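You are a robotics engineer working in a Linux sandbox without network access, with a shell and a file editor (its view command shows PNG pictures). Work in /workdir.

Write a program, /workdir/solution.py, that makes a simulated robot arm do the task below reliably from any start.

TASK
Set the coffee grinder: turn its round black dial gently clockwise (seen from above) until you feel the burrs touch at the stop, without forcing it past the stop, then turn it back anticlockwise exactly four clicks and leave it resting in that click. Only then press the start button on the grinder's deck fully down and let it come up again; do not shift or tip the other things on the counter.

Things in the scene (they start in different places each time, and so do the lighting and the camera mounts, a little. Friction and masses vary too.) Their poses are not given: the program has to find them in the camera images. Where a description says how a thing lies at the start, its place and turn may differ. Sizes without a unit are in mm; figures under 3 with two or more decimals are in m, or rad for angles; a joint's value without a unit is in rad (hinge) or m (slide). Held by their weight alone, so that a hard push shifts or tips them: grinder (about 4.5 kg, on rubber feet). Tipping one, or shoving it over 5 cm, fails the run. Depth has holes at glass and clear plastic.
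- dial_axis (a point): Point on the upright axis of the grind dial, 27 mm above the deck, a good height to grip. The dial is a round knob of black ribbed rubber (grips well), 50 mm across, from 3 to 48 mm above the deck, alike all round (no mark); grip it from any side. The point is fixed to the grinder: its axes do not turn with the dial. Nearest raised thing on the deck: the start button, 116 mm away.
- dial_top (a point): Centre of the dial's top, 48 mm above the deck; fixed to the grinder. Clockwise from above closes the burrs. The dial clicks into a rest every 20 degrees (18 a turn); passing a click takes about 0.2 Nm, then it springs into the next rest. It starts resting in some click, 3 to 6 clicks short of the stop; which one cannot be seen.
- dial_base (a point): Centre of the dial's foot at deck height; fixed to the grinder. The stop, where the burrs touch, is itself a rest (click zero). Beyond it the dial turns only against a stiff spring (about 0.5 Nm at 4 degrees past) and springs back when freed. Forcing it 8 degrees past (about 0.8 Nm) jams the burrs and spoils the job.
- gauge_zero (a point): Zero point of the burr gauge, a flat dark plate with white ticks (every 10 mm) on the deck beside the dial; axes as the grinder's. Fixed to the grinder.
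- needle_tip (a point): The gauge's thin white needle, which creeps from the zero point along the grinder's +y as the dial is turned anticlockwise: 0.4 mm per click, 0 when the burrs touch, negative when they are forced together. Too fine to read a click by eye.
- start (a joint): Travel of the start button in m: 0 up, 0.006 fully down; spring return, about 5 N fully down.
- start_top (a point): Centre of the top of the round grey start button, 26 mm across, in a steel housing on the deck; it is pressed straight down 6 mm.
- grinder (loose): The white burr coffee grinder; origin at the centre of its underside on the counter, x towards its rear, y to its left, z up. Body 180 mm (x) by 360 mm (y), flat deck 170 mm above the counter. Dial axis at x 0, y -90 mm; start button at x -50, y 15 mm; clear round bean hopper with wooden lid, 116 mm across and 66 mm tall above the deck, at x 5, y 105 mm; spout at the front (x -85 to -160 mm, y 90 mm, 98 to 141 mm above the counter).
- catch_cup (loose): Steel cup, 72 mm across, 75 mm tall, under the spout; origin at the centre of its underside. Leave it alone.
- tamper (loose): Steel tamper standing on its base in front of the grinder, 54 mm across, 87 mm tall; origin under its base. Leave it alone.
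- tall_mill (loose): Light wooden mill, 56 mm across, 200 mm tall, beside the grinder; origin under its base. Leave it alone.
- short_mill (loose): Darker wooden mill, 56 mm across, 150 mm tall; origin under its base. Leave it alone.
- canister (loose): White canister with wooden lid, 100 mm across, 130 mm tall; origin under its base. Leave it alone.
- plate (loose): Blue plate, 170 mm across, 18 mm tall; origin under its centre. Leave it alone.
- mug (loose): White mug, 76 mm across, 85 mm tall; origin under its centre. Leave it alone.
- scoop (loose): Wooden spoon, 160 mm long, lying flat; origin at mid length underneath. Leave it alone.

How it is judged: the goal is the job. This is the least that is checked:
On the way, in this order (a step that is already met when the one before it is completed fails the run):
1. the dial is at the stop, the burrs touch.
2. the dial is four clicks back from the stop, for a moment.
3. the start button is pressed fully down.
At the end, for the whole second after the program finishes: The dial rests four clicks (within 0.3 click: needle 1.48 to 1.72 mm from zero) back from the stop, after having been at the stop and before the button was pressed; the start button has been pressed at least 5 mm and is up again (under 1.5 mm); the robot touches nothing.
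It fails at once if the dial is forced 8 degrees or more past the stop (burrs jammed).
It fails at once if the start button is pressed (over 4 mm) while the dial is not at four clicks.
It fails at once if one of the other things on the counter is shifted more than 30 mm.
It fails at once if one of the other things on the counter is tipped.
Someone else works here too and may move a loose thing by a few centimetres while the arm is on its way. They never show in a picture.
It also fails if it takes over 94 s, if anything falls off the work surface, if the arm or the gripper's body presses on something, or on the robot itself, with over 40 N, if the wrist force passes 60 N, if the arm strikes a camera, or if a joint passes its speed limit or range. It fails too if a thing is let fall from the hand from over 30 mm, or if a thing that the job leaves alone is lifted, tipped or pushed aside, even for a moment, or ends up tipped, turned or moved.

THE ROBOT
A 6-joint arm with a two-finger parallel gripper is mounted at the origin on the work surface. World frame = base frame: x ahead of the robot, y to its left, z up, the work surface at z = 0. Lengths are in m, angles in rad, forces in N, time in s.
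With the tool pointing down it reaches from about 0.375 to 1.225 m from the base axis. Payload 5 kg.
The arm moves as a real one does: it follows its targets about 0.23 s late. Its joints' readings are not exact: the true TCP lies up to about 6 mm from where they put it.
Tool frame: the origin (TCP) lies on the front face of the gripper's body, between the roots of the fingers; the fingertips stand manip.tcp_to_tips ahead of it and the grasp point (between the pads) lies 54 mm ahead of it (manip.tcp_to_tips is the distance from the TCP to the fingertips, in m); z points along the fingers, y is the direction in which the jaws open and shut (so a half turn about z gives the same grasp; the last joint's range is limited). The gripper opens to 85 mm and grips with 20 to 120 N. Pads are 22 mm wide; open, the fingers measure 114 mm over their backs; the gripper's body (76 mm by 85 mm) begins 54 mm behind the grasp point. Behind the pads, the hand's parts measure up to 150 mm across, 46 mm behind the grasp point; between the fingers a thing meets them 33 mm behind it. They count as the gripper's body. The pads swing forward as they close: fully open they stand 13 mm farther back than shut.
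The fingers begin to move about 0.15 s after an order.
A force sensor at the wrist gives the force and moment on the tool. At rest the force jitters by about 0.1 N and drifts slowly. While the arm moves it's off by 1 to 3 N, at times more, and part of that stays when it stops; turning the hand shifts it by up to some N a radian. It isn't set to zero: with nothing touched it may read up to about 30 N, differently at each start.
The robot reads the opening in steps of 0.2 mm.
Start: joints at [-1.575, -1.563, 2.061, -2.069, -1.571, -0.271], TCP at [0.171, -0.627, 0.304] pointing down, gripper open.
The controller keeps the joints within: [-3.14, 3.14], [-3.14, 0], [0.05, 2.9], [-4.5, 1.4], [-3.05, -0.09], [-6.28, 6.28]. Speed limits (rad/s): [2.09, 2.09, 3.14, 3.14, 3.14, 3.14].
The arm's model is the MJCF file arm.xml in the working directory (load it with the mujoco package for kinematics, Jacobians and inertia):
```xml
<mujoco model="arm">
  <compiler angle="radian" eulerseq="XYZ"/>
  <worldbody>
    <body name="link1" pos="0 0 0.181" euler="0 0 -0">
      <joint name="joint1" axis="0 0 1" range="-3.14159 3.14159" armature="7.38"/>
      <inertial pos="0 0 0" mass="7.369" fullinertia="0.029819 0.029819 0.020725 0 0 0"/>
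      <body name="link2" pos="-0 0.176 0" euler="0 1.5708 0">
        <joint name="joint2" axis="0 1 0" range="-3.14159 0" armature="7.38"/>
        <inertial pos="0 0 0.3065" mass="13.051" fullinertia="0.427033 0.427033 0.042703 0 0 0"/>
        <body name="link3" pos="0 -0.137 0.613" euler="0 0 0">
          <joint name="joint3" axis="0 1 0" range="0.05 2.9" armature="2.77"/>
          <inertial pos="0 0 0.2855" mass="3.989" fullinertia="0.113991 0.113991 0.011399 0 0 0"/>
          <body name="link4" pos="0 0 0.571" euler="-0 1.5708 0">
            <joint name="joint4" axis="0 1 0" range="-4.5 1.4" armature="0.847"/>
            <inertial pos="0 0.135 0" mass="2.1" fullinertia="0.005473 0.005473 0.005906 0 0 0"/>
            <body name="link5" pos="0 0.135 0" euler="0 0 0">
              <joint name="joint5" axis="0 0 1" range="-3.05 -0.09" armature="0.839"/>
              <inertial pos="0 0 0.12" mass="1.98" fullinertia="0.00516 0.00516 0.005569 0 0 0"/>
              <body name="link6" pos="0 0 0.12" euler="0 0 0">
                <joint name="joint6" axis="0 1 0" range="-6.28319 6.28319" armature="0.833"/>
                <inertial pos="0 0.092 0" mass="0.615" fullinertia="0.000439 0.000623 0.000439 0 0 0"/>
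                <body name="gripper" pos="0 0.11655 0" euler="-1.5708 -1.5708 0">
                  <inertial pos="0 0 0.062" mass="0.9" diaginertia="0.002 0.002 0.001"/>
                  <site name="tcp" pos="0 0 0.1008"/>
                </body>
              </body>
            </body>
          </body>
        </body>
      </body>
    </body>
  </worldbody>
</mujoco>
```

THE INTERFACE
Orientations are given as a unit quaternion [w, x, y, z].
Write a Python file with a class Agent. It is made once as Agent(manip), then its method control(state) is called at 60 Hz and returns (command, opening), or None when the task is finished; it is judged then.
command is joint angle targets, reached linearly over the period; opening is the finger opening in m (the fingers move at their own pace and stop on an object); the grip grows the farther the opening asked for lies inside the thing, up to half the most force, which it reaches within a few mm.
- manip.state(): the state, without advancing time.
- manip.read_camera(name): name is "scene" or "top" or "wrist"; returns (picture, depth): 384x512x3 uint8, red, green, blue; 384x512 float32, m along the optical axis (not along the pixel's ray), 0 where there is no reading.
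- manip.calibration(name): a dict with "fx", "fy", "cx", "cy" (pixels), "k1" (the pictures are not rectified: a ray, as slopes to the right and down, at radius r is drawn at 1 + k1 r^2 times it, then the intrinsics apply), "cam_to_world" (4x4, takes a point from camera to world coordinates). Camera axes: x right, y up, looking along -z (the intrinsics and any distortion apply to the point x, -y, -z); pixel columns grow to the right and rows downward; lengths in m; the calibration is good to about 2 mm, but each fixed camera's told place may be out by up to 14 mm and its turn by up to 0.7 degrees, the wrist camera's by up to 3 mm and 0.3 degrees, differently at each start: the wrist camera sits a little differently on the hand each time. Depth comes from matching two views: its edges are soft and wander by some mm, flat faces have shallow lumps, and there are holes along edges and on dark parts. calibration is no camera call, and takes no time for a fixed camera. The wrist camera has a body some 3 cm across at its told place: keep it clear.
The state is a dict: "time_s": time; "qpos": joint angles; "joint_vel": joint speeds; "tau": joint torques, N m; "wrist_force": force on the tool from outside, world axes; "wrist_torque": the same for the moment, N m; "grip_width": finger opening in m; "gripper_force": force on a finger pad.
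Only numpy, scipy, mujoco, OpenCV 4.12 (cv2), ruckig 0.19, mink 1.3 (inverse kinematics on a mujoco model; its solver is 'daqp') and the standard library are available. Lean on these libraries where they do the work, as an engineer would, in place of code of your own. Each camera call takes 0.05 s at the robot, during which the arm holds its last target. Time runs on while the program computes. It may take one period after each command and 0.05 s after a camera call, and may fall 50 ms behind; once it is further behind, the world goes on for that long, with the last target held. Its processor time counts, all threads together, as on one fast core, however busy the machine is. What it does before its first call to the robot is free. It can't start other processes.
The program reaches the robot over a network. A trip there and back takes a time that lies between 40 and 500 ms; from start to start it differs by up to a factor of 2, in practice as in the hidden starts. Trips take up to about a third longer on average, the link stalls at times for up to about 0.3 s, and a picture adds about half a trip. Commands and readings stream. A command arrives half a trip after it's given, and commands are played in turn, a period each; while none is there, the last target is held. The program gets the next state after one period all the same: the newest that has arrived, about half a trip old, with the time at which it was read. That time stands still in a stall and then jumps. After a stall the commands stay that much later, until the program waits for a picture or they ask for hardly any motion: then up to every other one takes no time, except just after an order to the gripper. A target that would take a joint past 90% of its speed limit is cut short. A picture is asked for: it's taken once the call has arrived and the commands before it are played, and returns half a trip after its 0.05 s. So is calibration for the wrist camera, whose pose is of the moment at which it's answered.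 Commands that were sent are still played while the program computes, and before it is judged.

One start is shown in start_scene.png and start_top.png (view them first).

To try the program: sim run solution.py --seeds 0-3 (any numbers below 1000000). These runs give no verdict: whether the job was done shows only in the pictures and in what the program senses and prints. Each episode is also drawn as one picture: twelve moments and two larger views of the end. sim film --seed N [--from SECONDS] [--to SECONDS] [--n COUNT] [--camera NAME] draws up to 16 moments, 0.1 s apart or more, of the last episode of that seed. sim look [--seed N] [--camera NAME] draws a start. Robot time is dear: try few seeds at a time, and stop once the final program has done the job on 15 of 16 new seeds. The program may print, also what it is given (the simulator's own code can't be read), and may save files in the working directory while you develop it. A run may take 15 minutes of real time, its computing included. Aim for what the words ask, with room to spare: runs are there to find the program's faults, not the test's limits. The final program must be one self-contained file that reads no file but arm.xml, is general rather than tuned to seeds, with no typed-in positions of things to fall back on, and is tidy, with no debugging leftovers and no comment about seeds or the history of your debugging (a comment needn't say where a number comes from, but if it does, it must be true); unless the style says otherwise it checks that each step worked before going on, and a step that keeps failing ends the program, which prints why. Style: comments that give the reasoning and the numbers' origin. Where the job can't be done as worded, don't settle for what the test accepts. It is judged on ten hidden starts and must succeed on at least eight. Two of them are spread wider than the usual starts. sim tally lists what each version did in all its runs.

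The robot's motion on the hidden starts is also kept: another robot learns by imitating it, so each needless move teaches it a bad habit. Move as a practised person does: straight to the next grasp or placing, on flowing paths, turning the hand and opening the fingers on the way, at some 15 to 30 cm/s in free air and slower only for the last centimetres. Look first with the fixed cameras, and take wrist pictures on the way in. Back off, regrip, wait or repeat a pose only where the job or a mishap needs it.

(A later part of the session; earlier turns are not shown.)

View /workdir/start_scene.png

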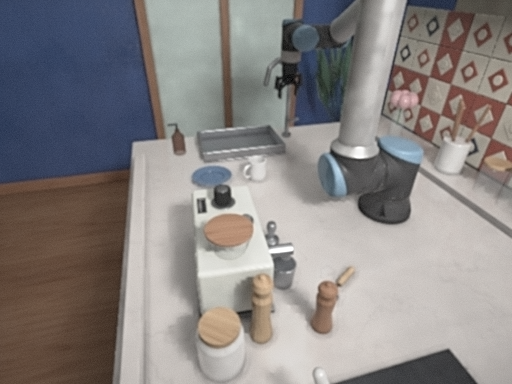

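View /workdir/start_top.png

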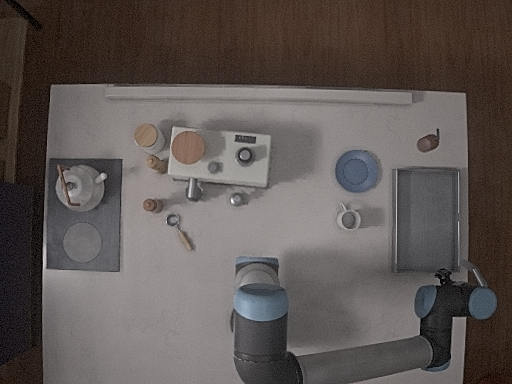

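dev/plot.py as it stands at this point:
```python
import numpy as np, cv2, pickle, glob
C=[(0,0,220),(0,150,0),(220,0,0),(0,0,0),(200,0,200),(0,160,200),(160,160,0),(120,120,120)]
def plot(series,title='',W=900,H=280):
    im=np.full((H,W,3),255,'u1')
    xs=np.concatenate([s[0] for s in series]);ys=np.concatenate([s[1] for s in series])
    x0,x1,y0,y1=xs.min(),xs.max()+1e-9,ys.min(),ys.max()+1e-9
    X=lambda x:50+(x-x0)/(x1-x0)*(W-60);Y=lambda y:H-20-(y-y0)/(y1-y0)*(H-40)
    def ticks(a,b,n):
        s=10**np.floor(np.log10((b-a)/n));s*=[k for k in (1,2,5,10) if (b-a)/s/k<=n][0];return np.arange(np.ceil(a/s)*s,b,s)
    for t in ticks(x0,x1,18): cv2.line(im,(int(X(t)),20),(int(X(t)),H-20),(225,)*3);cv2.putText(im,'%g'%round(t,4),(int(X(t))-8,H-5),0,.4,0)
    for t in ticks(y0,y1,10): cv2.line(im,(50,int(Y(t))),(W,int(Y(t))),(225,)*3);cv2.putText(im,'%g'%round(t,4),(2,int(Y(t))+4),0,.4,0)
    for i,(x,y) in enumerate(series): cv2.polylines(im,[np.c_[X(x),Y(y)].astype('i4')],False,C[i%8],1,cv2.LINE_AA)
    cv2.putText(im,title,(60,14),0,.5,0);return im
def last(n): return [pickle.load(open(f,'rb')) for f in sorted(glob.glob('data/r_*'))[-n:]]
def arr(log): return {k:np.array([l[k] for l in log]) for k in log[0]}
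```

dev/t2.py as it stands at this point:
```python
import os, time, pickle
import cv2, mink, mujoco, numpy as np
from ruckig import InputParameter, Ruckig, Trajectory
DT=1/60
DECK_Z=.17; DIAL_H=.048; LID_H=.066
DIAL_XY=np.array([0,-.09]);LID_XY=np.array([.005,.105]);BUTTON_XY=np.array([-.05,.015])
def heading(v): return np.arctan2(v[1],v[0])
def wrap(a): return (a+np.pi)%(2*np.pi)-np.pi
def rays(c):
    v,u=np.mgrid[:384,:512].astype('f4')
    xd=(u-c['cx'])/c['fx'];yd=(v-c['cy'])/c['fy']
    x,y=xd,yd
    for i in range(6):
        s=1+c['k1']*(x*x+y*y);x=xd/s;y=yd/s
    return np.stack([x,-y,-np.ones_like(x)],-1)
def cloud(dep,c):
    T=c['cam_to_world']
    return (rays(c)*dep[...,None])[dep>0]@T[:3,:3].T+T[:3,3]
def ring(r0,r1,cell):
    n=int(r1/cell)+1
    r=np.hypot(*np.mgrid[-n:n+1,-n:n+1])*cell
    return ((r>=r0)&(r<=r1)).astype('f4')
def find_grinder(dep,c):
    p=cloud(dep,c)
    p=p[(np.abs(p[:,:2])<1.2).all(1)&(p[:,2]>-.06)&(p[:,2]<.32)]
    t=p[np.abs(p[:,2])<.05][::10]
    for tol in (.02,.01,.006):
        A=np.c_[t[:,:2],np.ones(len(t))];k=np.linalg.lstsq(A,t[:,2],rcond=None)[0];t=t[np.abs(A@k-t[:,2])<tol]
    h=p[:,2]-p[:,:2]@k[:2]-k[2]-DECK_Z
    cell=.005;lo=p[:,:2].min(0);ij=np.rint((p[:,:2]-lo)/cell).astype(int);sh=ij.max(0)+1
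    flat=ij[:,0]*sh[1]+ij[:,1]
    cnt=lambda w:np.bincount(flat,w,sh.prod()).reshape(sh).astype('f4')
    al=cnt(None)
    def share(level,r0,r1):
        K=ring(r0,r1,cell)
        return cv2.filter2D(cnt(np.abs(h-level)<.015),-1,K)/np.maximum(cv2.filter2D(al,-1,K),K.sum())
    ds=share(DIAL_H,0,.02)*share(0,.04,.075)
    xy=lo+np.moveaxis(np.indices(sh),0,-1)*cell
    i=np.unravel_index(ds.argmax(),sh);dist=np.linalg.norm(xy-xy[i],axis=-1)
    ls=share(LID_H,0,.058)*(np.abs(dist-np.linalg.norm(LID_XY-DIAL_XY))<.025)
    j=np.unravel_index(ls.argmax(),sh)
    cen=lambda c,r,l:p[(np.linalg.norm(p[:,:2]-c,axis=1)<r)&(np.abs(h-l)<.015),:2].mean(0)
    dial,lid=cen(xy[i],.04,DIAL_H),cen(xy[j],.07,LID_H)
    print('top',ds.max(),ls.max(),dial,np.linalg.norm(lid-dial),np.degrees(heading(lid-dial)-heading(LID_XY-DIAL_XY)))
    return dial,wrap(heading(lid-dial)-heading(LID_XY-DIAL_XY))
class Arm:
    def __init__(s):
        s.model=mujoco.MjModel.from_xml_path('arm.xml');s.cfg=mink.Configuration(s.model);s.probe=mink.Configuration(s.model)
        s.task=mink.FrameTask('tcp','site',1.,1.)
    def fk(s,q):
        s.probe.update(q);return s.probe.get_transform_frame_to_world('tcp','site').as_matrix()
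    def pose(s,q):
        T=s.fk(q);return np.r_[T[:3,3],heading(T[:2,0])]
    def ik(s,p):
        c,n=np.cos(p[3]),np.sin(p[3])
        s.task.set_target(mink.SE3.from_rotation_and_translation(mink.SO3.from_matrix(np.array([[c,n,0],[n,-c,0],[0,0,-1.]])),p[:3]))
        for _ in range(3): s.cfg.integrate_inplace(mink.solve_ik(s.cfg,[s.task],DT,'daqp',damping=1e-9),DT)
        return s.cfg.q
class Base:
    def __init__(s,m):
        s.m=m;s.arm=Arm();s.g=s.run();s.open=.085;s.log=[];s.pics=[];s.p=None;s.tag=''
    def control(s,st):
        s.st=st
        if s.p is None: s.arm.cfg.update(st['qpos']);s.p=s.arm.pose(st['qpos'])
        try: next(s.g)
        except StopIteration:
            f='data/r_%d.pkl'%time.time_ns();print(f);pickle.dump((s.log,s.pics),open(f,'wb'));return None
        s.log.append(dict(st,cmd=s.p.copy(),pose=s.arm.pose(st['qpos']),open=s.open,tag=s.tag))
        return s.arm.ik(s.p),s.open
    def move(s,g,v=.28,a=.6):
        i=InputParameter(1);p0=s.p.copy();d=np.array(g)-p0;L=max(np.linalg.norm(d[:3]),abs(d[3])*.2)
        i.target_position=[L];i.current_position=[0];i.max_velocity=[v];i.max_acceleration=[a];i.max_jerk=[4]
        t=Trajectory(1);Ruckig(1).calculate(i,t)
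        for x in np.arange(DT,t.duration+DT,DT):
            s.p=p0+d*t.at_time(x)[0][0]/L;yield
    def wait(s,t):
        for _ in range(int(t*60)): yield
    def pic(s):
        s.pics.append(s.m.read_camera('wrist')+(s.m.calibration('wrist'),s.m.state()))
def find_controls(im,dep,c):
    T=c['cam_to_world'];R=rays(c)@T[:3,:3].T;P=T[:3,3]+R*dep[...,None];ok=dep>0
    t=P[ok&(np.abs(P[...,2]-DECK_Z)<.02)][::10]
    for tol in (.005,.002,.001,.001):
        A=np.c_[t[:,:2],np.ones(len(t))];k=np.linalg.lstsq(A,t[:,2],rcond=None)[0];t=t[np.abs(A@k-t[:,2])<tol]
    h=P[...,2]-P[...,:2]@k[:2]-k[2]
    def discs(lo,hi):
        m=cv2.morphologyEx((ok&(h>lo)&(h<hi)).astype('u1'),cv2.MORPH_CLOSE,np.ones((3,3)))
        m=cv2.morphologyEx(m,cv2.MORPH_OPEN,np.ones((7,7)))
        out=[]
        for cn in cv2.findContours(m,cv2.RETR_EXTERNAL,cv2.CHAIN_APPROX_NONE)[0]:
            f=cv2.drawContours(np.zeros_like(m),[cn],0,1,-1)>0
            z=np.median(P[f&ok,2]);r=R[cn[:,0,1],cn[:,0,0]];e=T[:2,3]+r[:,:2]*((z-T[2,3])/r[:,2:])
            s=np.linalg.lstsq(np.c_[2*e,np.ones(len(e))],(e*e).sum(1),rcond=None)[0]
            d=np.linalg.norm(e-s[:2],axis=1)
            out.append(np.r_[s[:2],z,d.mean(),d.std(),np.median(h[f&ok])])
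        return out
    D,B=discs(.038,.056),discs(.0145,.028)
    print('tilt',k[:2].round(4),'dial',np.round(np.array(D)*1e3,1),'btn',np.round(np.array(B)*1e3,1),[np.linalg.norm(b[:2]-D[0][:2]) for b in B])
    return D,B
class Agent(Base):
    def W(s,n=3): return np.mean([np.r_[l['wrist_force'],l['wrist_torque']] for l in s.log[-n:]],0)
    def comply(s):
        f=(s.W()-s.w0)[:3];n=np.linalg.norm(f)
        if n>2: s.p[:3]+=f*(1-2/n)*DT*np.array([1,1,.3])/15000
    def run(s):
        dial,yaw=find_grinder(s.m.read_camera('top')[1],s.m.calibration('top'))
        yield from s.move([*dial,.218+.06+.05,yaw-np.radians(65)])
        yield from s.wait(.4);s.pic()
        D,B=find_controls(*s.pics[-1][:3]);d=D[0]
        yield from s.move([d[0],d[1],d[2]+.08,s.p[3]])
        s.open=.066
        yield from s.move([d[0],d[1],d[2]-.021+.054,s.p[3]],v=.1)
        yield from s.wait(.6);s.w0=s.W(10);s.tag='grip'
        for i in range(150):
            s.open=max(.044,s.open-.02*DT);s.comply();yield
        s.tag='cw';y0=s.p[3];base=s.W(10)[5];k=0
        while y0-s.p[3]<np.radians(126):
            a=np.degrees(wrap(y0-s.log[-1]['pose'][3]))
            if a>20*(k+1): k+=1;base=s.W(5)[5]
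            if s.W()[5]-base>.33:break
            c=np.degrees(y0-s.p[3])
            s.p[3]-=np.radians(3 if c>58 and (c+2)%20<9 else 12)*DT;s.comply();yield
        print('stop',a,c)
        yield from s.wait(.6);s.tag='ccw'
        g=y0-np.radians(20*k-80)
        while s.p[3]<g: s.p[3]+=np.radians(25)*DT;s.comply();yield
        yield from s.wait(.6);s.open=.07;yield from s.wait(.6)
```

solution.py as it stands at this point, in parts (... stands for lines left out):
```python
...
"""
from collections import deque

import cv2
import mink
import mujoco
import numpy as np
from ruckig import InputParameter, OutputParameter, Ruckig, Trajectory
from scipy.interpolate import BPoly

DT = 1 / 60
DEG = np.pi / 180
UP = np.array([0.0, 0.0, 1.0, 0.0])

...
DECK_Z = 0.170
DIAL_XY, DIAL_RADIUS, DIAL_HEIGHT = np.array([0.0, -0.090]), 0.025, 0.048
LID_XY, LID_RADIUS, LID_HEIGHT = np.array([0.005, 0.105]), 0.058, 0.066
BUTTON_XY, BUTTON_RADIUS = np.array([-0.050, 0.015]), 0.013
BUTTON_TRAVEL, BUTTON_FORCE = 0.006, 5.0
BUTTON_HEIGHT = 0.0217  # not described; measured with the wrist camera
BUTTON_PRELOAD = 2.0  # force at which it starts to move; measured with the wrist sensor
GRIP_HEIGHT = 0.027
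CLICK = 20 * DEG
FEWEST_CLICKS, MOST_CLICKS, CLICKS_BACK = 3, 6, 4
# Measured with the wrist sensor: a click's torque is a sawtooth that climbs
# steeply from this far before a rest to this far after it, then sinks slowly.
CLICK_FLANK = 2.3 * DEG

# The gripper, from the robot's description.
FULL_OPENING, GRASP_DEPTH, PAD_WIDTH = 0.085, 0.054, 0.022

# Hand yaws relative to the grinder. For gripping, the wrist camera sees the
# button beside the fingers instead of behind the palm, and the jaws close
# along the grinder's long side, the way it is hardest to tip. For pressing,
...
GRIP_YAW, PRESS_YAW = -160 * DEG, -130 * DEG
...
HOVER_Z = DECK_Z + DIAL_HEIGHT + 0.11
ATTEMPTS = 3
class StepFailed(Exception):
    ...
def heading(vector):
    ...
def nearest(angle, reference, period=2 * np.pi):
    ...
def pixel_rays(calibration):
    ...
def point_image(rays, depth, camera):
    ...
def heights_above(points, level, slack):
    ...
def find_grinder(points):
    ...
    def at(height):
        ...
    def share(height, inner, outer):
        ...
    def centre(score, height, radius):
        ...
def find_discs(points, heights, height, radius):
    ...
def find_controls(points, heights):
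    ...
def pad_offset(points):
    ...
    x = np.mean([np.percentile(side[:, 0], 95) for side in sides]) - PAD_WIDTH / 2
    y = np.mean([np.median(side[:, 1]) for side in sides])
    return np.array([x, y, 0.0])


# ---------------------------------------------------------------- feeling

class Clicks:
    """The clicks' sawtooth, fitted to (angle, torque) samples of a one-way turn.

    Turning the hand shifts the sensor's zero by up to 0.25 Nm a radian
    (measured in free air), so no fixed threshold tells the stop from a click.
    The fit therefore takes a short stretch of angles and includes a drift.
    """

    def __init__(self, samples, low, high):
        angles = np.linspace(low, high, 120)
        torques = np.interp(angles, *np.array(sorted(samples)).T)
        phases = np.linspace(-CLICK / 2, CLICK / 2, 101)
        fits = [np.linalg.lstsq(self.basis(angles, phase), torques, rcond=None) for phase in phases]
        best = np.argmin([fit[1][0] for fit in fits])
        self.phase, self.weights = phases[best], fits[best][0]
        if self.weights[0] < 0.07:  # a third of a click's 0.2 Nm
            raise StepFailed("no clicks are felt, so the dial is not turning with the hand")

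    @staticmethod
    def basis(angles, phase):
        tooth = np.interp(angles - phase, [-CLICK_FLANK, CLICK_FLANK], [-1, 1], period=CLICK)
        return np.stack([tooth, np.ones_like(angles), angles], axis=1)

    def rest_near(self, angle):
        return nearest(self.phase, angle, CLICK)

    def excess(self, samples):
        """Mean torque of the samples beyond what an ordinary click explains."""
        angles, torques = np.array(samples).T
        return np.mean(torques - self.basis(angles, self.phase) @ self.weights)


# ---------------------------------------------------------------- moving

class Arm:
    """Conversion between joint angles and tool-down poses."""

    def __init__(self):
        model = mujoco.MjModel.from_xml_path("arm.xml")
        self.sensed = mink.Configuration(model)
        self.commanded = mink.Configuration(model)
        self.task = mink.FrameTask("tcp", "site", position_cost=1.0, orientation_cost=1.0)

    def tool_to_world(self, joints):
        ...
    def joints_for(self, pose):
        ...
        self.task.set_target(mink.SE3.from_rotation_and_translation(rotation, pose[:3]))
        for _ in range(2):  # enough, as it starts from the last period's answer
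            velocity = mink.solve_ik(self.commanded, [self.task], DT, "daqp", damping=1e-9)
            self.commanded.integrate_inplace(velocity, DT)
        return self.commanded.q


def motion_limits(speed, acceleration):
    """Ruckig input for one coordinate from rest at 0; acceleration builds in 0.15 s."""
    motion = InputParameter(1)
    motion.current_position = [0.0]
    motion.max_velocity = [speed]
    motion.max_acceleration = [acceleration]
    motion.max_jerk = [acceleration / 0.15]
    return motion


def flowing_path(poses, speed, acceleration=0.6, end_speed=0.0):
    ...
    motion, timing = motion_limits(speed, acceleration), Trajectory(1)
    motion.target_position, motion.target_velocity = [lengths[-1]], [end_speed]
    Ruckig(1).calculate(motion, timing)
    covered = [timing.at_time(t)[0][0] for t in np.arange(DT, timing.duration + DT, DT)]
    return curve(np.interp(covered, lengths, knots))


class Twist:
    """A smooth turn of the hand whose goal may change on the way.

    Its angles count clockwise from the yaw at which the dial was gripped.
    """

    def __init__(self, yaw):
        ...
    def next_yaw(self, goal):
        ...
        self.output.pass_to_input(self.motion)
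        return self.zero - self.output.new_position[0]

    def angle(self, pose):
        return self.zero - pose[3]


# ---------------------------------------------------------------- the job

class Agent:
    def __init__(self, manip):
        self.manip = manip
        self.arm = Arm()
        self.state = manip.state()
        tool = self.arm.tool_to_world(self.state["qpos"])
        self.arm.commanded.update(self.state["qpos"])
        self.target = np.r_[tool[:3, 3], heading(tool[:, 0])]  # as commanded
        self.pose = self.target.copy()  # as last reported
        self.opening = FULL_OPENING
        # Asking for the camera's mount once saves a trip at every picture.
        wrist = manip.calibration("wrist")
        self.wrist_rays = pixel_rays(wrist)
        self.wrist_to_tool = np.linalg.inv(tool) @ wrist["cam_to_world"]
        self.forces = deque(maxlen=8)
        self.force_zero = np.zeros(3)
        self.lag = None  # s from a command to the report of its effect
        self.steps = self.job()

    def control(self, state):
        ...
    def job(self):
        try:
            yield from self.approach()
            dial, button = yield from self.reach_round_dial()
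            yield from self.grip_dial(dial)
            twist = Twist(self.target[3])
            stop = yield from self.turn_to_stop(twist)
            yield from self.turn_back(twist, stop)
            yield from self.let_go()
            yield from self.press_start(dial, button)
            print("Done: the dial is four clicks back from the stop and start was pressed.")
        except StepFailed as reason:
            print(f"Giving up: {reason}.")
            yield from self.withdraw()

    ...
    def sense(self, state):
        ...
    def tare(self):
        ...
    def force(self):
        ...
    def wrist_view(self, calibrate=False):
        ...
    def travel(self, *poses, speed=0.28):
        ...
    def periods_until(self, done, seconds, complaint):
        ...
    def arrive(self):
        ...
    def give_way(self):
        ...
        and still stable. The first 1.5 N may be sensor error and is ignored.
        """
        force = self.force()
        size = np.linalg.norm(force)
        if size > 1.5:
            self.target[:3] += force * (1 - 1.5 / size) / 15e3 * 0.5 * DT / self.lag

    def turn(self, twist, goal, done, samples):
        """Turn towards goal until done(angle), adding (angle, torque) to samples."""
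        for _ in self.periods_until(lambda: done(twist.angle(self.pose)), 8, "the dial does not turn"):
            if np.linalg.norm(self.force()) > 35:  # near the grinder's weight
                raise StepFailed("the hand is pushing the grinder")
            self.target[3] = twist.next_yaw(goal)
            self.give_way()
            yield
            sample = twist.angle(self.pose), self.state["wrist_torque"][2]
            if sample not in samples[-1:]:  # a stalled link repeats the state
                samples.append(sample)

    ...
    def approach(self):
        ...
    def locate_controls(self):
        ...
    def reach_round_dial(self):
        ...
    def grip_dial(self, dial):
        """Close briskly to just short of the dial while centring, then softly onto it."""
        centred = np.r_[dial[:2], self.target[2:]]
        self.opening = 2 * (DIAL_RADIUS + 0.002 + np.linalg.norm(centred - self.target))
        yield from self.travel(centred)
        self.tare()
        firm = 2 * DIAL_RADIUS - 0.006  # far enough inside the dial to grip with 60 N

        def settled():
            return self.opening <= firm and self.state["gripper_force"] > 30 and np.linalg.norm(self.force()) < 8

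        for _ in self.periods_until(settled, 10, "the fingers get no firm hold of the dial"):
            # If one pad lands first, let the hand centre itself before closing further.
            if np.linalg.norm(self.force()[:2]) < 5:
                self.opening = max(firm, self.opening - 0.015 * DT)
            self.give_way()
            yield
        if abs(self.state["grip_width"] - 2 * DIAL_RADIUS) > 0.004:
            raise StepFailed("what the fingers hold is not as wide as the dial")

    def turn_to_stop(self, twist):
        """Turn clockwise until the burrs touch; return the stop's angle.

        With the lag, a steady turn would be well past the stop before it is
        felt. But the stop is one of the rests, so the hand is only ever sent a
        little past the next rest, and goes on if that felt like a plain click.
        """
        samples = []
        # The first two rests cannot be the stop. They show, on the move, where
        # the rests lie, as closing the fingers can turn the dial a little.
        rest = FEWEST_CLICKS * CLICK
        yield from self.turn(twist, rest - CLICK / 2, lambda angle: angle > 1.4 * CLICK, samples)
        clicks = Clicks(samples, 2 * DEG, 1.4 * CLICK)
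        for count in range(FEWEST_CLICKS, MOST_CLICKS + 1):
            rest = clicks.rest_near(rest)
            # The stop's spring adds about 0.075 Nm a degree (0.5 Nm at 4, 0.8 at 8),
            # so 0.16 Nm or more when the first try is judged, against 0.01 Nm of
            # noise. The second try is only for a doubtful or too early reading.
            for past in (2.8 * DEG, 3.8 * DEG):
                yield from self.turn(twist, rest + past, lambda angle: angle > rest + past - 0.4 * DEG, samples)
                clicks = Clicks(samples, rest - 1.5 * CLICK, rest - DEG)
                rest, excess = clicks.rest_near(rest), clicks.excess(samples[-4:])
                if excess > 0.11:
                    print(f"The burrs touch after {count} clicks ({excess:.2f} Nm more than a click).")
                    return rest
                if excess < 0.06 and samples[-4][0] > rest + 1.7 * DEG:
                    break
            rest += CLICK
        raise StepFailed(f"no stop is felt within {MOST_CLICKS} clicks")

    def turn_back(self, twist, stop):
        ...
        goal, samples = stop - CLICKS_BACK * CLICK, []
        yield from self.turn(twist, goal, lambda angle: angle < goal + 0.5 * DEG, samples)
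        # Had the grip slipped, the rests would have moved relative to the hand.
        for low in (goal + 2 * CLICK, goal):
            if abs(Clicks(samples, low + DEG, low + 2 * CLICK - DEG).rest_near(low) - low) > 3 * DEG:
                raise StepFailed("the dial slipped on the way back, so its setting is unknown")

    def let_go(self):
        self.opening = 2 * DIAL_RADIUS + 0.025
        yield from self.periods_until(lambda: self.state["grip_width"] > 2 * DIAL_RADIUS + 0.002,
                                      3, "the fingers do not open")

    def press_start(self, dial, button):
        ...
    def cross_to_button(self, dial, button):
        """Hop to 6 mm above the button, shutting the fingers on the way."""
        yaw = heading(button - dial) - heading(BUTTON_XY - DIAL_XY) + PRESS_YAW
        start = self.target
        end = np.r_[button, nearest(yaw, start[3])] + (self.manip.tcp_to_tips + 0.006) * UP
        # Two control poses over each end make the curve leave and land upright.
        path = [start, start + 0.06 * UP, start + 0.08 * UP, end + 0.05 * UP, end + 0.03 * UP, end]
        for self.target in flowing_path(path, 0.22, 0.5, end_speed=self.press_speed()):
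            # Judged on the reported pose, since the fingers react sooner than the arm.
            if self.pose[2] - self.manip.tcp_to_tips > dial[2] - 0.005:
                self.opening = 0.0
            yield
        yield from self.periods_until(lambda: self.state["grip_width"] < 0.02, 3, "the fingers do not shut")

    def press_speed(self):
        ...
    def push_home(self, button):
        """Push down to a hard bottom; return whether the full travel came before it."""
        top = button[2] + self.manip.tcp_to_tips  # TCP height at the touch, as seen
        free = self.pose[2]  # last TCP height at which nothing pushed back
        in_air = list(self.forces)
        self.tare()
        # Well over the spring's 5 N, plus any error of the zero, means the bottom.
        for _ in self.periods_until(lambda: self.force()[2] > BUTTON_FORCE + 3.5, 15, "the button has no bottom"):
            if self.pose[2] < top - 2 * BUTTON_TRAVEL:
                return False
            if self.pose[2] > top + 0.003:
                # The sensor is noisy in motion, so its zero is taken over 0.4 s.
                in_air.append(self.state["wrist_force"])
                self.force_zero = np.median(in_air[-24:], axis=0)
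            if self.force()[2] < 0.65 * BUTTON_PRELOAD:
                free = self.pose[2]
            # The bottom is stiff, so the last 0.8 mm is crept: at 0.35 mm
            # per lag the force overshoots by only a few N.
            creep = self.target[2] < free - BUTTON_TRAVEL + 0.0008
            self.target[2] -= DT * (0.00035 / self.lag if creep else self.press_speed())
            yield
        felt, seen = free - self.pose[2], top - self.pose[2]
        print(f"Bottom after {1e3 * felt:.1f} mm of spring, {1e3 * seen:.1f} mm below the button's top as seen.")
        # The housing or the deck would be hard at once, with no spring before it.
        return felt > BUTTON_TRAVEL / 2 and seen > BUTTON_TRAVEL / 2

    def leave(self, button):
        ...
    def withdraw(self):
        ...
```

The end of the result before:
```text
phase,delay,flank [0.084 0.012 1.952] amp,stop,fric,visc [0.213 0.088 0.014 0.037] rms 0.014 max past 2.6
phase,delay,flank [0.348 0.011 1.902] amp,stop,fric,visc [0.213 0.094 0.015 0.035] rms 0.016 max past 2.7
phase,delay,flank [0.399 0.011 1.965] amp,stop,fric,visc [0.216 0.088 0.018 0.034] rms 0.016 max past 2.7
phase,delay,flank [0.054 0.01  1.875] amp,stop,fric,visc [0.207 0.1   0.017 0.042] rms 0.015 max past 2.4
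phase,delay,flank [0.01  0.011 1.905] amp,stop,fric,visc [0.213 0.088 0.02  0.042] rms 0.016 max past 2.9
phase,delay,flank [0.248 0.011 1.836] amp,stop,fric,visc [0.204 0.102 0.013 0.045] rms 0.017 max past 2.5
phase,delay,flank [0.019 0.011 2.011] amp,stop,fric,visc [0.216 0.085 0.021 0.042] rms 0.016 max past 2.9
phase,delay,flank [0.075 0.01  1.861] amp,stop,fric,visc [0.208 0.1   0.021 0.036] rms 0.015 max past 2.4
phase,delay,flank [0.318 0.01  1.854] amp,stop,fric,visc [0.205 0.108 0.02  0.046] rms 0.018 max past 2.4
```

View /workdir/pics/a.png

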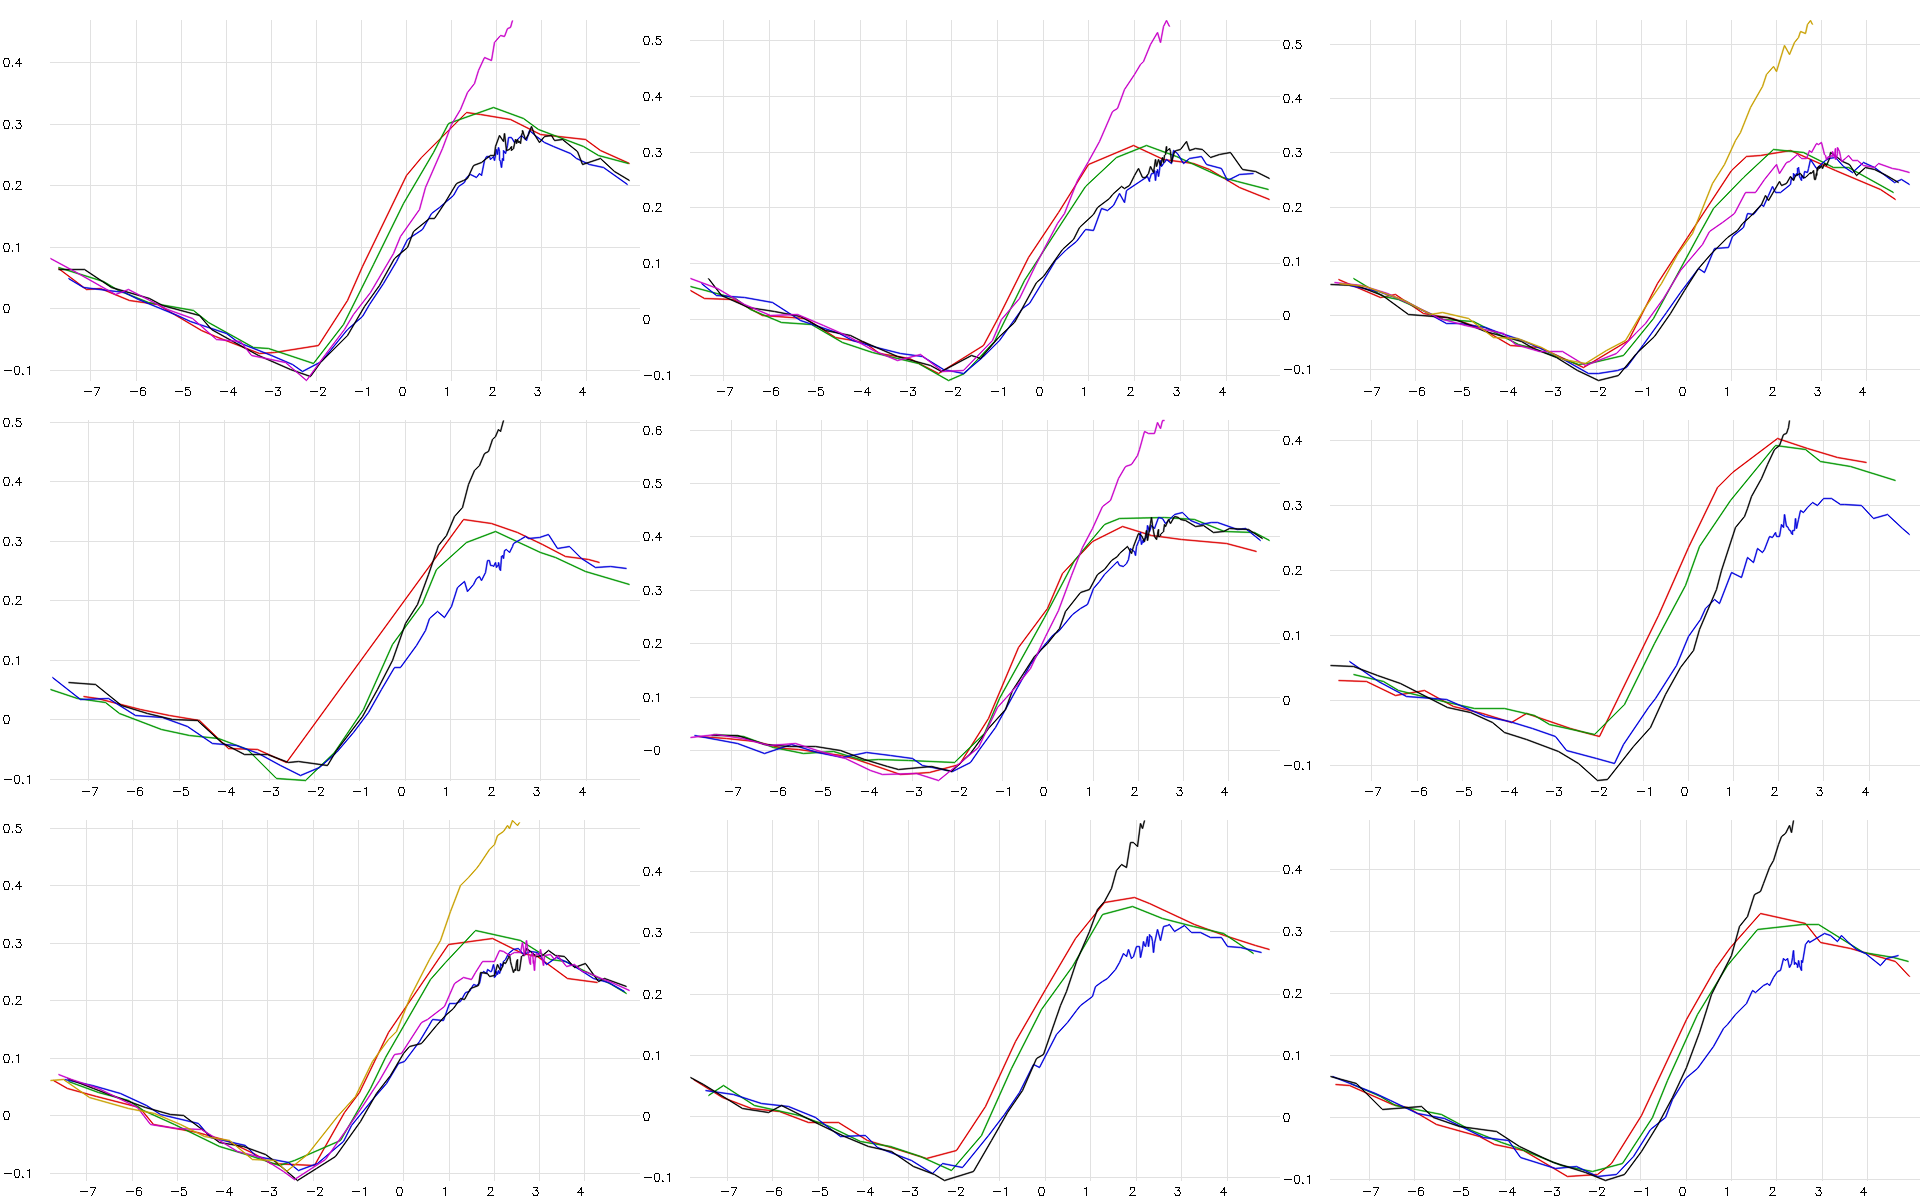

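```bash
cd /workdir; cat > dev/an2.py <<'E'
from plot import *
import sys
np.set_printoptions(suppress=True,precision=3,linewidth=200)
R=[];dr=[]
for log,_ in last(int(sys.argv[1])):
    a=arr([l for l in log if l['tag'] in('turn_to_stop',)]);t,i=np.unique(a['time_s'],return_index=True);z=a['cmd'][0,3];a={k:v[i] for k,v in a.items()}
    w=np.degrees(a['joint_vel'][:,5]);th=np.degrees(z-a['pose'][:,3])+.011*w;M=a['wrist_torque'][:,2]-.001*w
    R.append((th,M,20*round(th.max()/20)));dr.append((th,M-M[0]-.21*np.interp(th-.2,[-2,2],[-1,1],period=20)))
cv2.imwrite('pics/a.png',plot(dr,'zero drift',1200,600))
for fl in(2.,2.3):
 for win in(24,30,45,58):
  for deg in(1,2,3):
    P,S=[],[]
    for th,M,stop in R:
        for k in range(60,stop+1,20):
            m=(th>k-win)&(th<k-.5);W=np.sqrt(np.clip(np.gradient(th[m]),0,.7))
            B=lambda x,p:np.c_[np.interp(x-p,[-fl,fl],[-1,1],period=20),np.vander((x-k)/30,deg+1)]
            F=[(np.linalg.lstsq(B(th[m],p)*W[:,None],M[m]*W,rcond=None),p) for p in np.arange(-2,2,.2)]
            f,p=min(F,key=lambda f:f[0][1][0]);r=M-B(th,p)@f[0]
            if k<stop:P.append(r[(th>k+p+2.8)&(th<k+p+3.4)].mean())
            else:S.append(r[-4:].mean()/(th[-4:].mean()-k-p)*3.1)
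    print(fl,win,deg,'plain',np.array([min(P),np.mean(P),max(P)]),'stop@3.1',np.array([min(S),max(S)]))
E
python dev/an2.py 9
```

View /workdir/pics/a.png

```text
2.0 24 1 plain [-0.022  0.014  0.029] stop@3.1 [0.252 0.361]
2.0 24 2 plain [-0.061 -0.009  0.04 ] stop@3.1 [0.201 0.379]
2.0 24 3 plain [-0.047  0.002  0.044] stop@3.1 [0.164 0.377]
2.0 30 1 plain [-0.038  0.012  0.031] stop@3.1 [0.202 0.353]
2.0 30 2 plain [0.001 0.022 0.047] stop@3.1 [0.238 0.386]
2.0 30 3 plain [-0.063 -0.007  0.038] stop@3.1 [0.156 0.367]
2.0 45 1 plain [-0.058  0.013  0.042] stop@3.1 [0.145 0.351]
2.0 45 2 plain [0.003 0.013 0.025] stop@3.1 [0.256 0.352]
2.0 45 3 plain [0.006 0.022 0.041] stop@3.1 [0.26  0.372]
2.0 58 1 plain [-0.075  0.011  0.054] stop@3.1 [0.111 0.338]
2.0 58 2 plain [0.008 0.021 0.033] stop@3.1 [0.27  0.318]
2.0 58 3 plain [0.003 0.016 0.031] stop@3.1 [0.254 0.314]
2.3 24 1 plain [-0.03   0.008  0.022] stop@3.1 [0.249 0.423]
2.3 24 2 plain [-0.057 -0.006  0.049] stop@3.1 [0.182 0.431]
2.3 24 3 plain [-0.036  0.028  0.085] stop@3.1 [0.182 0.431]
2.3 30 1 plain [-0.044  0.007  0.021] stop@3.1 [0.251 0.408]
2.3 30 2 plain [0.001 0.02  0.046] stop@3.1 [0.261 0.453]
2.3 30 3 plain [-0.094 -0.004  0.057] stop@3.1 [0.187 0.437]
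2.3 45 1 plain [-0.066  0.008  0.035] stop@3.1 [0.192 0.398]
2.3 45 2 plain [-0.006  0.009  0.021] stop@3.1 [0.274 0.402]
2.3 45 3 plain [0.006 0.025 0.046] stop@3.1 [0.277 0.434]
2.3 58 1 plain [-0.078  0.006  0.047] stop@3.1 [0.157 0.353]
2.3 58 2 plain [0.006 0.018 0.031] stop@3.1 [0.273 0.345]
2.3 58 3 plain [0.007 0.017 0.033] stop@3.1 [0.276 0.353]
```

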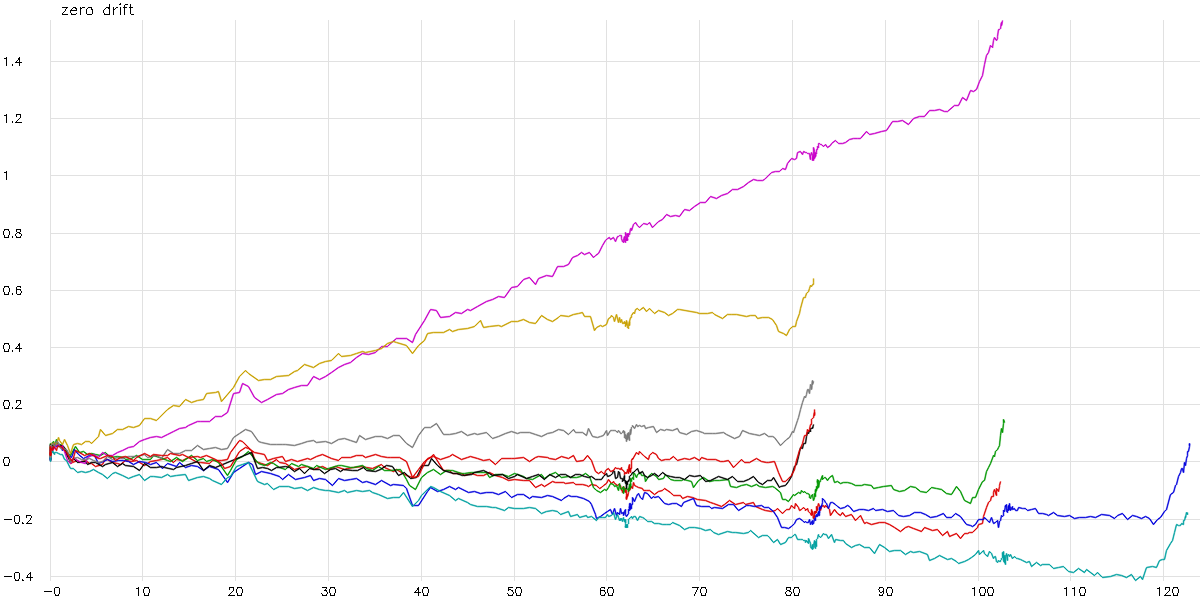

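```bash
cd /workdir; head -9 dev/edit.py > dev/edit2.py; cat >> dev/edit2.py <<'E'
rep('''CLICK_FLANK = 2.3 * DEG
''','''CLICK_FLANK = 2 * DEG
# Fitted to recorded turns: the angle reading trails the torque reading (s), and
# turning adds drag (Nm s/rad). Removing both makes fast and slow clicks alike.
ANGLE_DELAY, DIAL_DRAG = 0.011, 0.057
''')
between('class Clicks:','# ---------------------------------------------------------------- moving','''class Clicks:
    """The clicks' sawtooth, fitted to (angle, torque) samples of a one-way turn.

    Turning the hand shifts the sensor's zero (up to 0.8 Nm a radian was
    measured), so no fixed threshold tells the stop from a click. The shift is
    smooth, and is fitted as a parabola along with the sawtooth.
    """

    SPAN = 45 * DEG  # takes in two flanks, in case a stalled link hides one

    def __init__(self, samples, low):
        angles, torques = np.array(sorted(s for s in samples if low < s[0] < low + self.SPAN)).T
        # Weighted by angle covered, or the samples of a pause would rule the fit.
        weights = np.sqrt(np.minimum(np.gradient(angles), 0.7 * DEG))
        phases = np.linspace(-CLICK / 2, CLICK / 2, 101)
        fits = [np.linalg.lstsq(self.basis(angles, phase) * weights[:, None], torques * weights, rcond=None)
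                for phase in phases]
        best = np.argmin([fit[1][0] for fit in fits])
        self.phase, self.coefficients = phases[best], fits[best][0]
        if self.coefficients[0] < 0.07:  # a third of a click's 0.2 Nm
            raise StepFailed("no clicks are felt, so the dial is not turning with the hand")

    @staticmethod
    def basis(angles, phase):
        tooth = np.interp(angles - phase, [-CLICK_FLANK, CLICK_FLANK], [-1, 1], period=CLICK)
        return np.c_[tooth, np.vander(angles, 3)]

    def rest_near(self, angle):
        return nearest(self.phase, angle, CLICK)

    def excess(self, samples):
        """Mean torque of the samples beyond what an ordinary click explains."""
        angles, torques = np.array(samples).T
        return np.mean(torques - self.basis(angles, self.phase) @ self.coefficients)


''')
between('class Twist:','# ---------------------------------------------------------------- the job','')
between('def motion_limits','# ---------------------------------------------------------------- the job','''def smooth_progress(distance, speed, acceleration, end_speed=0.0):
    """The way covered after each period, from rest; acceleration builds in 0.15 s."""
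    motion, timing = InputParameter(1), Trajectory(1)
    motion.current_position = [0.0]
    motion.target_position, motion.target_velocity = [distance], [end_speed]
    motion.max_velocity, motion.max_acceleration = [speed], [acceleration]
    motion.max_jerk = [acceleration / 0.15]
    Ruckig(1).calculate(motion, timing)
    return [timing.at_time(t)[0][0] for t in np.arange(DT, timing.duration + DT, DT)]


def flowing_path(poses, speed, acceleration=0.6, end_speed=0.0):
    """A pose for each period along the Bezier curve with these control poses."""
    curve = BPoly(np.array(poses)[:, None, :], [0, 1])
    knots = np.linspace(0, 1, 200)
    # A radian of yaw counts as 0.1 m of path, which also caps the turning rate.
    steps = np.diff(curve(knots), axis=0) * [1, 1, 1, 0.1]
    lengths = np.r_[0, np.cumsum(np.linalg.norm(steps, axis=1))]
    return curve(np.interp(smooth_progress(lengths[-1], speed, acceleration, end_speed), lengths, knots))


''')
rep('InputParameter, OutputParameter, Ruckig','InputParameter, Ruckig')
rep('''            twist = Twist(self.target[3])
            stop = yield from self.turn_to_stop(twist)
            yield from self.turn_back(twist, stop)
''','''            stop = yield from self.turn_to_stop()
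            yield from self.turn_back(stop)
''')
rep('''        self.steps = self.job()
''','''        self.grip_yaw = None  # dial angles count clockwise from this yaw
        self.steps = self.job()
''')
rep('''is not as wide as the dial")
''','''is not as wide as the dial")
        self.grip_yaw = self.target[3]
''')
between('    def turn(self','    # Steps','''    def turn(self, goal):
        """Turn the dial to an angle; return the (angle, torque) samples on the way.

        It ends once the last three samples lie within 0.6 degrees of the goal.
        """
        start, end = self.target[3], self.grip_yaw - goal
        yaws = (start + turned for turned in smooth_progress(end - start, 40 * DEG, 150 * DEG))
        samples, read_at = [], self.state["time_s"]

        def there():
            return len(samples) >= 3 and abs(samples[-3][0] - goal) < 0.6 * DEG

        for _ in self.periods_until(there, 8, "the dial does not turn"):
            if np.linalg.norm(self.force()) > 35:  # near the grinder's weight
                raise StepFailed("the hand is pushing the grinder")
            self.target[3] = next(yaws, end)
            self.give_way()
            yield
            if self.state["time_s"] > read_at:  # a stalled link repeats the state
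                read_at, speed = self.state["time_s"], self.state["joint_vel"][5]
                samples.append((self.grip_yaw - self.pose[3] + ANGLE_DELAY * speed,
                                self.state["wrist_torque"][2] - DIAL_DRAG * speed))
        return samples

''')
between('    def turn_to_stop','    def let_go','''    def turn_to_stop(self):
        """Turn clockwise until the burrs touch; return the stop's angle.

        With the lag, a steady turn would be well past the stop before it is
        felt. But the dial starts in a rest and the stop is one too, so the hand
        is only ever sent just over the flank of the next rest that could be the
        stop, and goes on only if that felt like a plain click.
        """
        samples, rest = [], FEWEST_CLICKS * CLICK
        for count in range(FEWEST_CLICKS, MOST_CLICKS + 1):
            # At 3 degrees past, the stop was measured to add about 0.25 Nm, while
            # clicks repeat to about 0.03 Nm. The second try, still far from the
            # 8 degrees that jam, is only for a doubtful or too early reading.
            for past in (3.2 * DEG, 4.4 * DEG):
                samples += yield from self.turn(rest + past)
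                clicks = Clicks(samples, rest - 0.5 * DEG - Clicks.SPAN)
                rest, excess = clicks.rest_near(rest), clicks.excess(samples[-3:])
                if excess > 0.14:
                    print(f"The burrs touch after {count} clicks ({excess:.2f} Nm more than a click).")
                    return rest
                if excess < 0.07 and samples[-3][0] > rest + CLICK_FLANK:
                    break
            else:
                raise StepFailed("a click cannot be told from the stop")
            rest += CLICK
        raise StepFailed(f"no stop is felt within {MOST_CLICKS} clicks")

    def turn_back(self, stop):
        """Turn four clicks anticlockwise in one sweep and check the landing."""
        goal = stop - CLICKS_BACK * CLICK
        samples = yield from self.turn(goal)
        # Had the grip slipped, the rests would have moved relative to the hand.
        miss = Clicks(samples, goal).rest_near(goal) - goal
        if abs(miss) > 3 * DEG:
            raise StepFailed("the dial slipped on the way back, so its setting is unknown")
        print(f"Turned back {CLICKS_BACK} clicks, to {abs(miss) / DEG:.1f} degrees from the rest.")

''')
rep('0.65 * BUTTON_PRELOAD','BUTTON_PRELOAD / 2')
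between('        felt, seen = free','    def leave','''        travel = free - self.pose[2]
        print(f"The fingertips bottom out after {1e3 * travel:.1f} mm of spring.")
        # The housing or the deck would be hard at once, with no spring before it.
        # The slack is for sensor noise, which can hide the light first touch.
        return travel > BUTTON_TRAVEL / 2

''')
rep('return whether the full travel came before it','return whether it was the button\'s')
rep('Hop to 6 mm above','Hop to 7 mm above');rep('tcp_to_tips + 0.006) * UP','tcp_to_tips + 0.007) * UP')
open('solution.py','w').write(s)
E
python dev/edit2.py && cat solution.py dev/wrap.py > dev/s.py && sim run dev/s.py --seeds 9-16 | grep -v -e 'drawn' -e printed -e 0.0217
```

```text
seed 9: stopped at 8.65 s: the program stopped with an error, or used up its computing time (8.65 s, 0.06 s of it while the program computed)
  peaks (forces smoothed over 0.04 s; joint_speed as a share of its limit): {'wrist_N': 8.25, 'joint_speed': 0.44}
    Traceback (most recent call last):
      File "/workdir/dev/s.py", line 630, in control
        r=super().control(st)
      File "/workdir/dev/s.py", line 309, in control
        next(self.steps)
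        ~~~~^^^^^^^^^^^^
      File "/workdir/dev/s.py", line 319, in job
        stop = yield from self.turn_to_stop()
               ^^^^^^^^^^^^^^^^^^^^^^^^^^^^^^
      File "/workdir/dev/s.py", line 505, in turn_to_stop
        rest, excess = clicks.rest_near(rest), clicks.excess(samples[-3:])
                                               ~~~~~~~~~~~~~^^^^^^^^^^^^^^
      File "/workdir/dev/s.py", line 620, in ex
        r=_ex(s,x);print('at %.1f phase %.1f amp %.3f excess %.3f'%(x[-1][0]/DEG,s.phase/DEG,s.weights[0],r));return r
                                                                                             ^^^^^^^^^
    AttributeError: 'Clicks' object has no attribute 'weights'
    fixed (array([ 576.8, -154. ], dtype=float32), np.float64(-18.6))
    pad [-0.9  1.9  0. ]
    discs 0.048 [ 563.8 -156.5  217.2]
    discs 0.048 [ 563.8 -157.7  216.6]
seed 10: stopped at 9.36 s: the program stopped with an error, or used up its computing time (9.36 s, 0.05 s of it while the program computed)
  peaks (forces smoothed over 0.04 s; joint_speed as a share of its limit): {'wrist_N': 14.45, 'joint_speed': 0.39}
    Traceback (most recent call last):
      File "/workdir/dev/s.py", line 630, in control
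        r=super().control(st)
      File "/workdir/dev/s.py", line 309, in control
        next(self.steps)
        ~~~~^^^^^^^^^^^^
      File "/workdir/dev/s.py", line 319, in job
        stop = yield from self.turn_to_stop()
               ^^^^^^^^^^^^^^^^^^^^^^^^^^^^^^
      File "/workdir/dev/s.py", line 505, in turn_to_stop
        rest, excess = clicks.rest_near(rest), clicks.excess(samples[-3:])
                                               ~~~~~~~~~~~~~^^^^^^^^^^^^^^
      File "/workdir/dev/s.py", line 620, in ex
        r=_ex(s,x);print('at %.1f phase %.1f amp %.3f excess %.3f'%(x[-1][0]/DEG,s.phase/DEG,s.weights[0],r));return r
                                                                                             ^^^^^^^^^
    AttributeError: 'Clicks' object has no attribute 'weights'
    fixed (array([ 538.6, -105.8], dtype=float32), np.float64(4.2))
    pad [-2.6 -0.8  0. ]
    discs 0.048 [ 544.9 -108.7  215.4]
    discs 0.048 [ 544.8 -109.6  215.2]
seed 11: stopped at 9.08 s: the program stopped with an error, or used up its computing time (9.08 s, 0.05 s of it while the program computed)
  peaks (forces smoothed over 0.04 s; joint_speed as a share of its limit): {'wrist_N': 9.64, 'joint_speed': 0.47}
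    Traceback (most recent call last):
      File "/workdir/dev/s.py", line 630, in control
        r=super().control(st)
      File "/workdir/dev/s.py", line 309, in control
        next(self.steps)
        ~~~~^^^^^^^^^^^^
      File "/workdir/dev/s.py", line 319, in job
        stop = yield from self.turn_to_stop()
               ^^^^^^^^^^^^^^^^^^^^^^^^^^^^^^
      File "/workdir/dev/s.py", line 505, in turn_to_stop
        rest, excess = clicks.rest_near(rest), clicks.excess(samples[-3:])
                                               ~~~~~~~~~~~~~^^^^^^^^^^^^^^
      File "/workdir/dev/s.py", line 620, in ex
        r=_ex(s,x);print('at %.1f phase %.1f amp %.3f excess %.3f'%(x[-1][0]/DEG,s.phase/DEG,s.weights[0],r));return r
                                                                                             ^^^^^^^^^
    AttributeError: 'Clicks' object has no attribute 'weights'
    fixed (array([456.8, -49.1], dtype=float32), np.float64(-17.6))
    pad [-3.1  1.6  0. ]
    discs 0.048 [473.  -43.5 216.1]
    discs 0.048 [473.3 -44.6 215.4]
seed 12: stopped at 9.39 s: the program stopped with an error, or used up its computing time (9.39 s, 0.07 s of it while the program computed)
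  peaks (forces smoothed over 0.04 s; joint_speed as a share of its limit): {'wrist_N': 7.8, 'joint_speed': 0.39}
    Traceback (most recent call last):
      File "/workdir/dev/s.py", line 630, in control
        r=super().control(st)
      File "/workdir/dev/s.py", line 309, in control
        next(self.steps)
        ~~~~^^^^^^^^^^^^
      File "/workdir/dev/s.py", line 319, in job
        stop = yield from self.turn_to_stop()
               ^^^^^^^^^^^^^^^^^^^^^^^^^^^^^^
      File "/workdir/dev/s.py", line 505, in turn_to_stop
        rest, excess = clicks.rest_near(rest), clicks.excess(samples[-3:])
                                               ~~~~~~~~~~~~~^^^^^^^^^^^^^^
      File "/workdir/dev/s.py", line 620, in ex
        r=_ex(s,x);print('at %.1f phase %.1f amp %.3f excess %.3f'%(x[-1][0]/DEG,s.phase/DEG,s.weights[0],r));return r
                                                                                             ^^^^^^^^^
    AttributeError: 'Clicks' object has no attribute 'weights'
    fixed (array([624.5, 141.7], dtype=float32), np.float64(-14.1))
    pad [0.2 0.7 0. ]
    discs 0.048 [621.3 131.7 218.2]
    discs 0.048 [621.5 130.7 217.7]
seed 13: stopped at 9.21 s: the program stopped with an error, or used up its computing time (9.21 s, 0.06 s of it while the program computed)
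  peaks (forces smoothed over 0.04 s; joint_speed as a share of its limit): {'wrist_N': 7.73, 'joint_speed': 0.38}
    Traceback (most recent call last):
      File "/workdir/dev/s.py", line 630, in control
        r=super().control(st)
      File "/workdir/dev/s.py", line 309, in control
        next(self.steps)
        ~~~~^^^^^^^^^^^^
      File "/workdir/dev/s.py", line 319, in job
        stop = yield from self.turn_to_stop()
               ^^^^^^^^^^^^^^^^^^^^^^^^^^^^^^
      File "/workdir/dev/s.py", line 505, in turn_to_stop
        rest, excess = clicks.rest_near(rest), clicks.excess(samples[-3:])
                                               ~~~~~~~~~~~~~^^^^^^^^^^^^^^
      File "/workdir/dev/s.py", line 620, in ex
        r=_ex(s,x);print('at %.1f phase %.1f amp %.3f excess %.3f'%(x[-1][0]/DEG,s.phase/DEG,s.weights[0],r));return r
                                                                                             ^^^^^^^^^
    AttributeError: 'Clicks' object has no attribute 'weights'
    fixed (array([633.3,  18.5], dtype=float32), np.float64(-10.8))
    pad [-1.3  2.2  0. ]
    discs 0.048 [620.8  10.8 217.1]
    discs 0.048 [621.3   9.6 216.7]
seed 14: stopped at 8.50 s: the program stopped with an error, or used up its computing time (8.5 s, 0.06 s of it while the program computed)
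  peaks (forces smoothed over 0.04 s; joint_speed as a share of its limit): {'wrist_N': 9.22, 'joint_speed': 0.37}
    Traceback (most recent call last):
      File "/workdir/dev/s.py", line 630, in control
        r=super().control(st)
      File "/workdir/dev/s.py", line 309, in control
        next(self.steps)
        ~~~~^^^^^^^^^^^^
      File "/workdir/dev/s.py", line 319, in job
        stop = yield from self.turn_to_stop()
               ^^^^^^^^^^^^^^^^^^^^^^^^^^^^^^
      File "/workdir/dev/s.py", line 505, in turn_to_stop
        rest, excess = clicks.rest_near(rest), clicks.excess(samples[-3:])
                                               ~~~~~~~~~~~~~^^^^^^^^^^^^^^
      File "/workdir/dev/s.py", line 620, in ex
        r=_ex(s,x);print('at %.1f phase %.1f amp %.3f excess %.3f'%(x[-1][0]/DEG,s.phase/DEG,s.weights[0],r));return r
                                                                                             ^^^^^^^^^
    AttributeError: 'Clicks' object has no attribute 'weights'
    fixed (array([ 532.3, -106.5], dtype=float32), np.float64(17.4))
    pad [-2.3  1.5  0. ]
    discs 0.048 [ 536.2 -117.1  216.5]
    discs 0.048 [ 536.4 -117.7  216.1]
seed 15: stopped at 9.12 s: the program stopped with an error, or used up its computing time (9.12 s, 0.06 s of it while the program computed)
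  peaks (forces smoothed over 0.04 s; joint_speed as a share of its limit): {'wrist_N': 13.3, 'joint_speed': 0.43}
    Traceback (most recent call last):
      File "/workdir/dev/s.py", line 630, in control
        r=super().control(st)
      File "/workdir/dev/s.py", line 309, in control
        next(self.steps)
        ~~~~^^^^^^^^^^^^
      File "/workdir/dev/s.py", line 319, in job
        stop = yield from self.turn_to_stop()
               ^^^^^^^^^^^^^^^^^^^^^^^^^^^^^^
      File "/workdir/dev/s.py", line 505, in turn_to_stop
        rest, excess = clicks.rest_near(rest), clicks.excess(samples[-3:])
                                               ~~~~~~~~~~~~~^^^^^^^^^^^^^^
      File "/workdir/dev/s.py", line 620, in ex
        r=_ex(s,x);print('at %.1f phase %.1f amp %.3f excess %.3f'%(x[-1][0]/DEG,s.phase/DEG,s.weights[0],r));return r
                                                                                             ^^^^^^^^^
    AttributeError: 'Clicks' object has no attribute 'weights'
    fixed (array([470.3, -28.6], dtype=float32), np.float64(-3.9))
    pad [-0.5 -1.8  0. ]
    discs 0.048 [475.5 -34.2 218.1]
    discs 0.048 [475.1 -35.3 217.7]
seed 16: stopped at 9.16 s: the program stopped with an error, or used up its computing time (9.16 s)
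  peaks (forces smoothed over 0.04 s; joint_speed as a share of its limit): {'wrist_N': 9.12, 'joint_speed': 0.45}
    Traceback (most recent call last):
      File "/workdir/dev/s.py", line 630, in control
        r=super().control(st)
      File "/workdir/dev/s.py", line 309, in control
        next(self.steps)
        ~~~~^^^^^^^^^^^^
      File "/workdir/dev/s.py", line 319, in job
        stop = yield from self.turn_to_stop()
               ^^^^^^^^^^^^^^^^^^^^^^^^^^^^^^
      File "/workdir/dev/s.py", line 505, in turn_to_stop
        rest, excess = clicks.rest_near(rest), clicks.excess(samples[-3:])
                                               ~~~~~~~~~~~~~^^^^^^^^^^^^^^
      File "/workdir/dev/s.py", line 620, in ex
        r=_ex(s,x);print('at %.1f phase %.1f amp %.3f excess %.3f'%(x[-1][0]/DEG,s.phase/DEG,s.weights[0],r));return r
                                                                                             ^^^^^^^^^
    AttributeError: 'Clicks' object has no attribute 'weights'
    fixed (array([444.5,  -1. ], dtype=float32), np.float64(-7.1))
    pad [-2.4  0.3  0. ]
    discs 0.048 [453.4  16.2 218.6]
    discs 0.048 [453.2  15.4 217.9]
8 run
```

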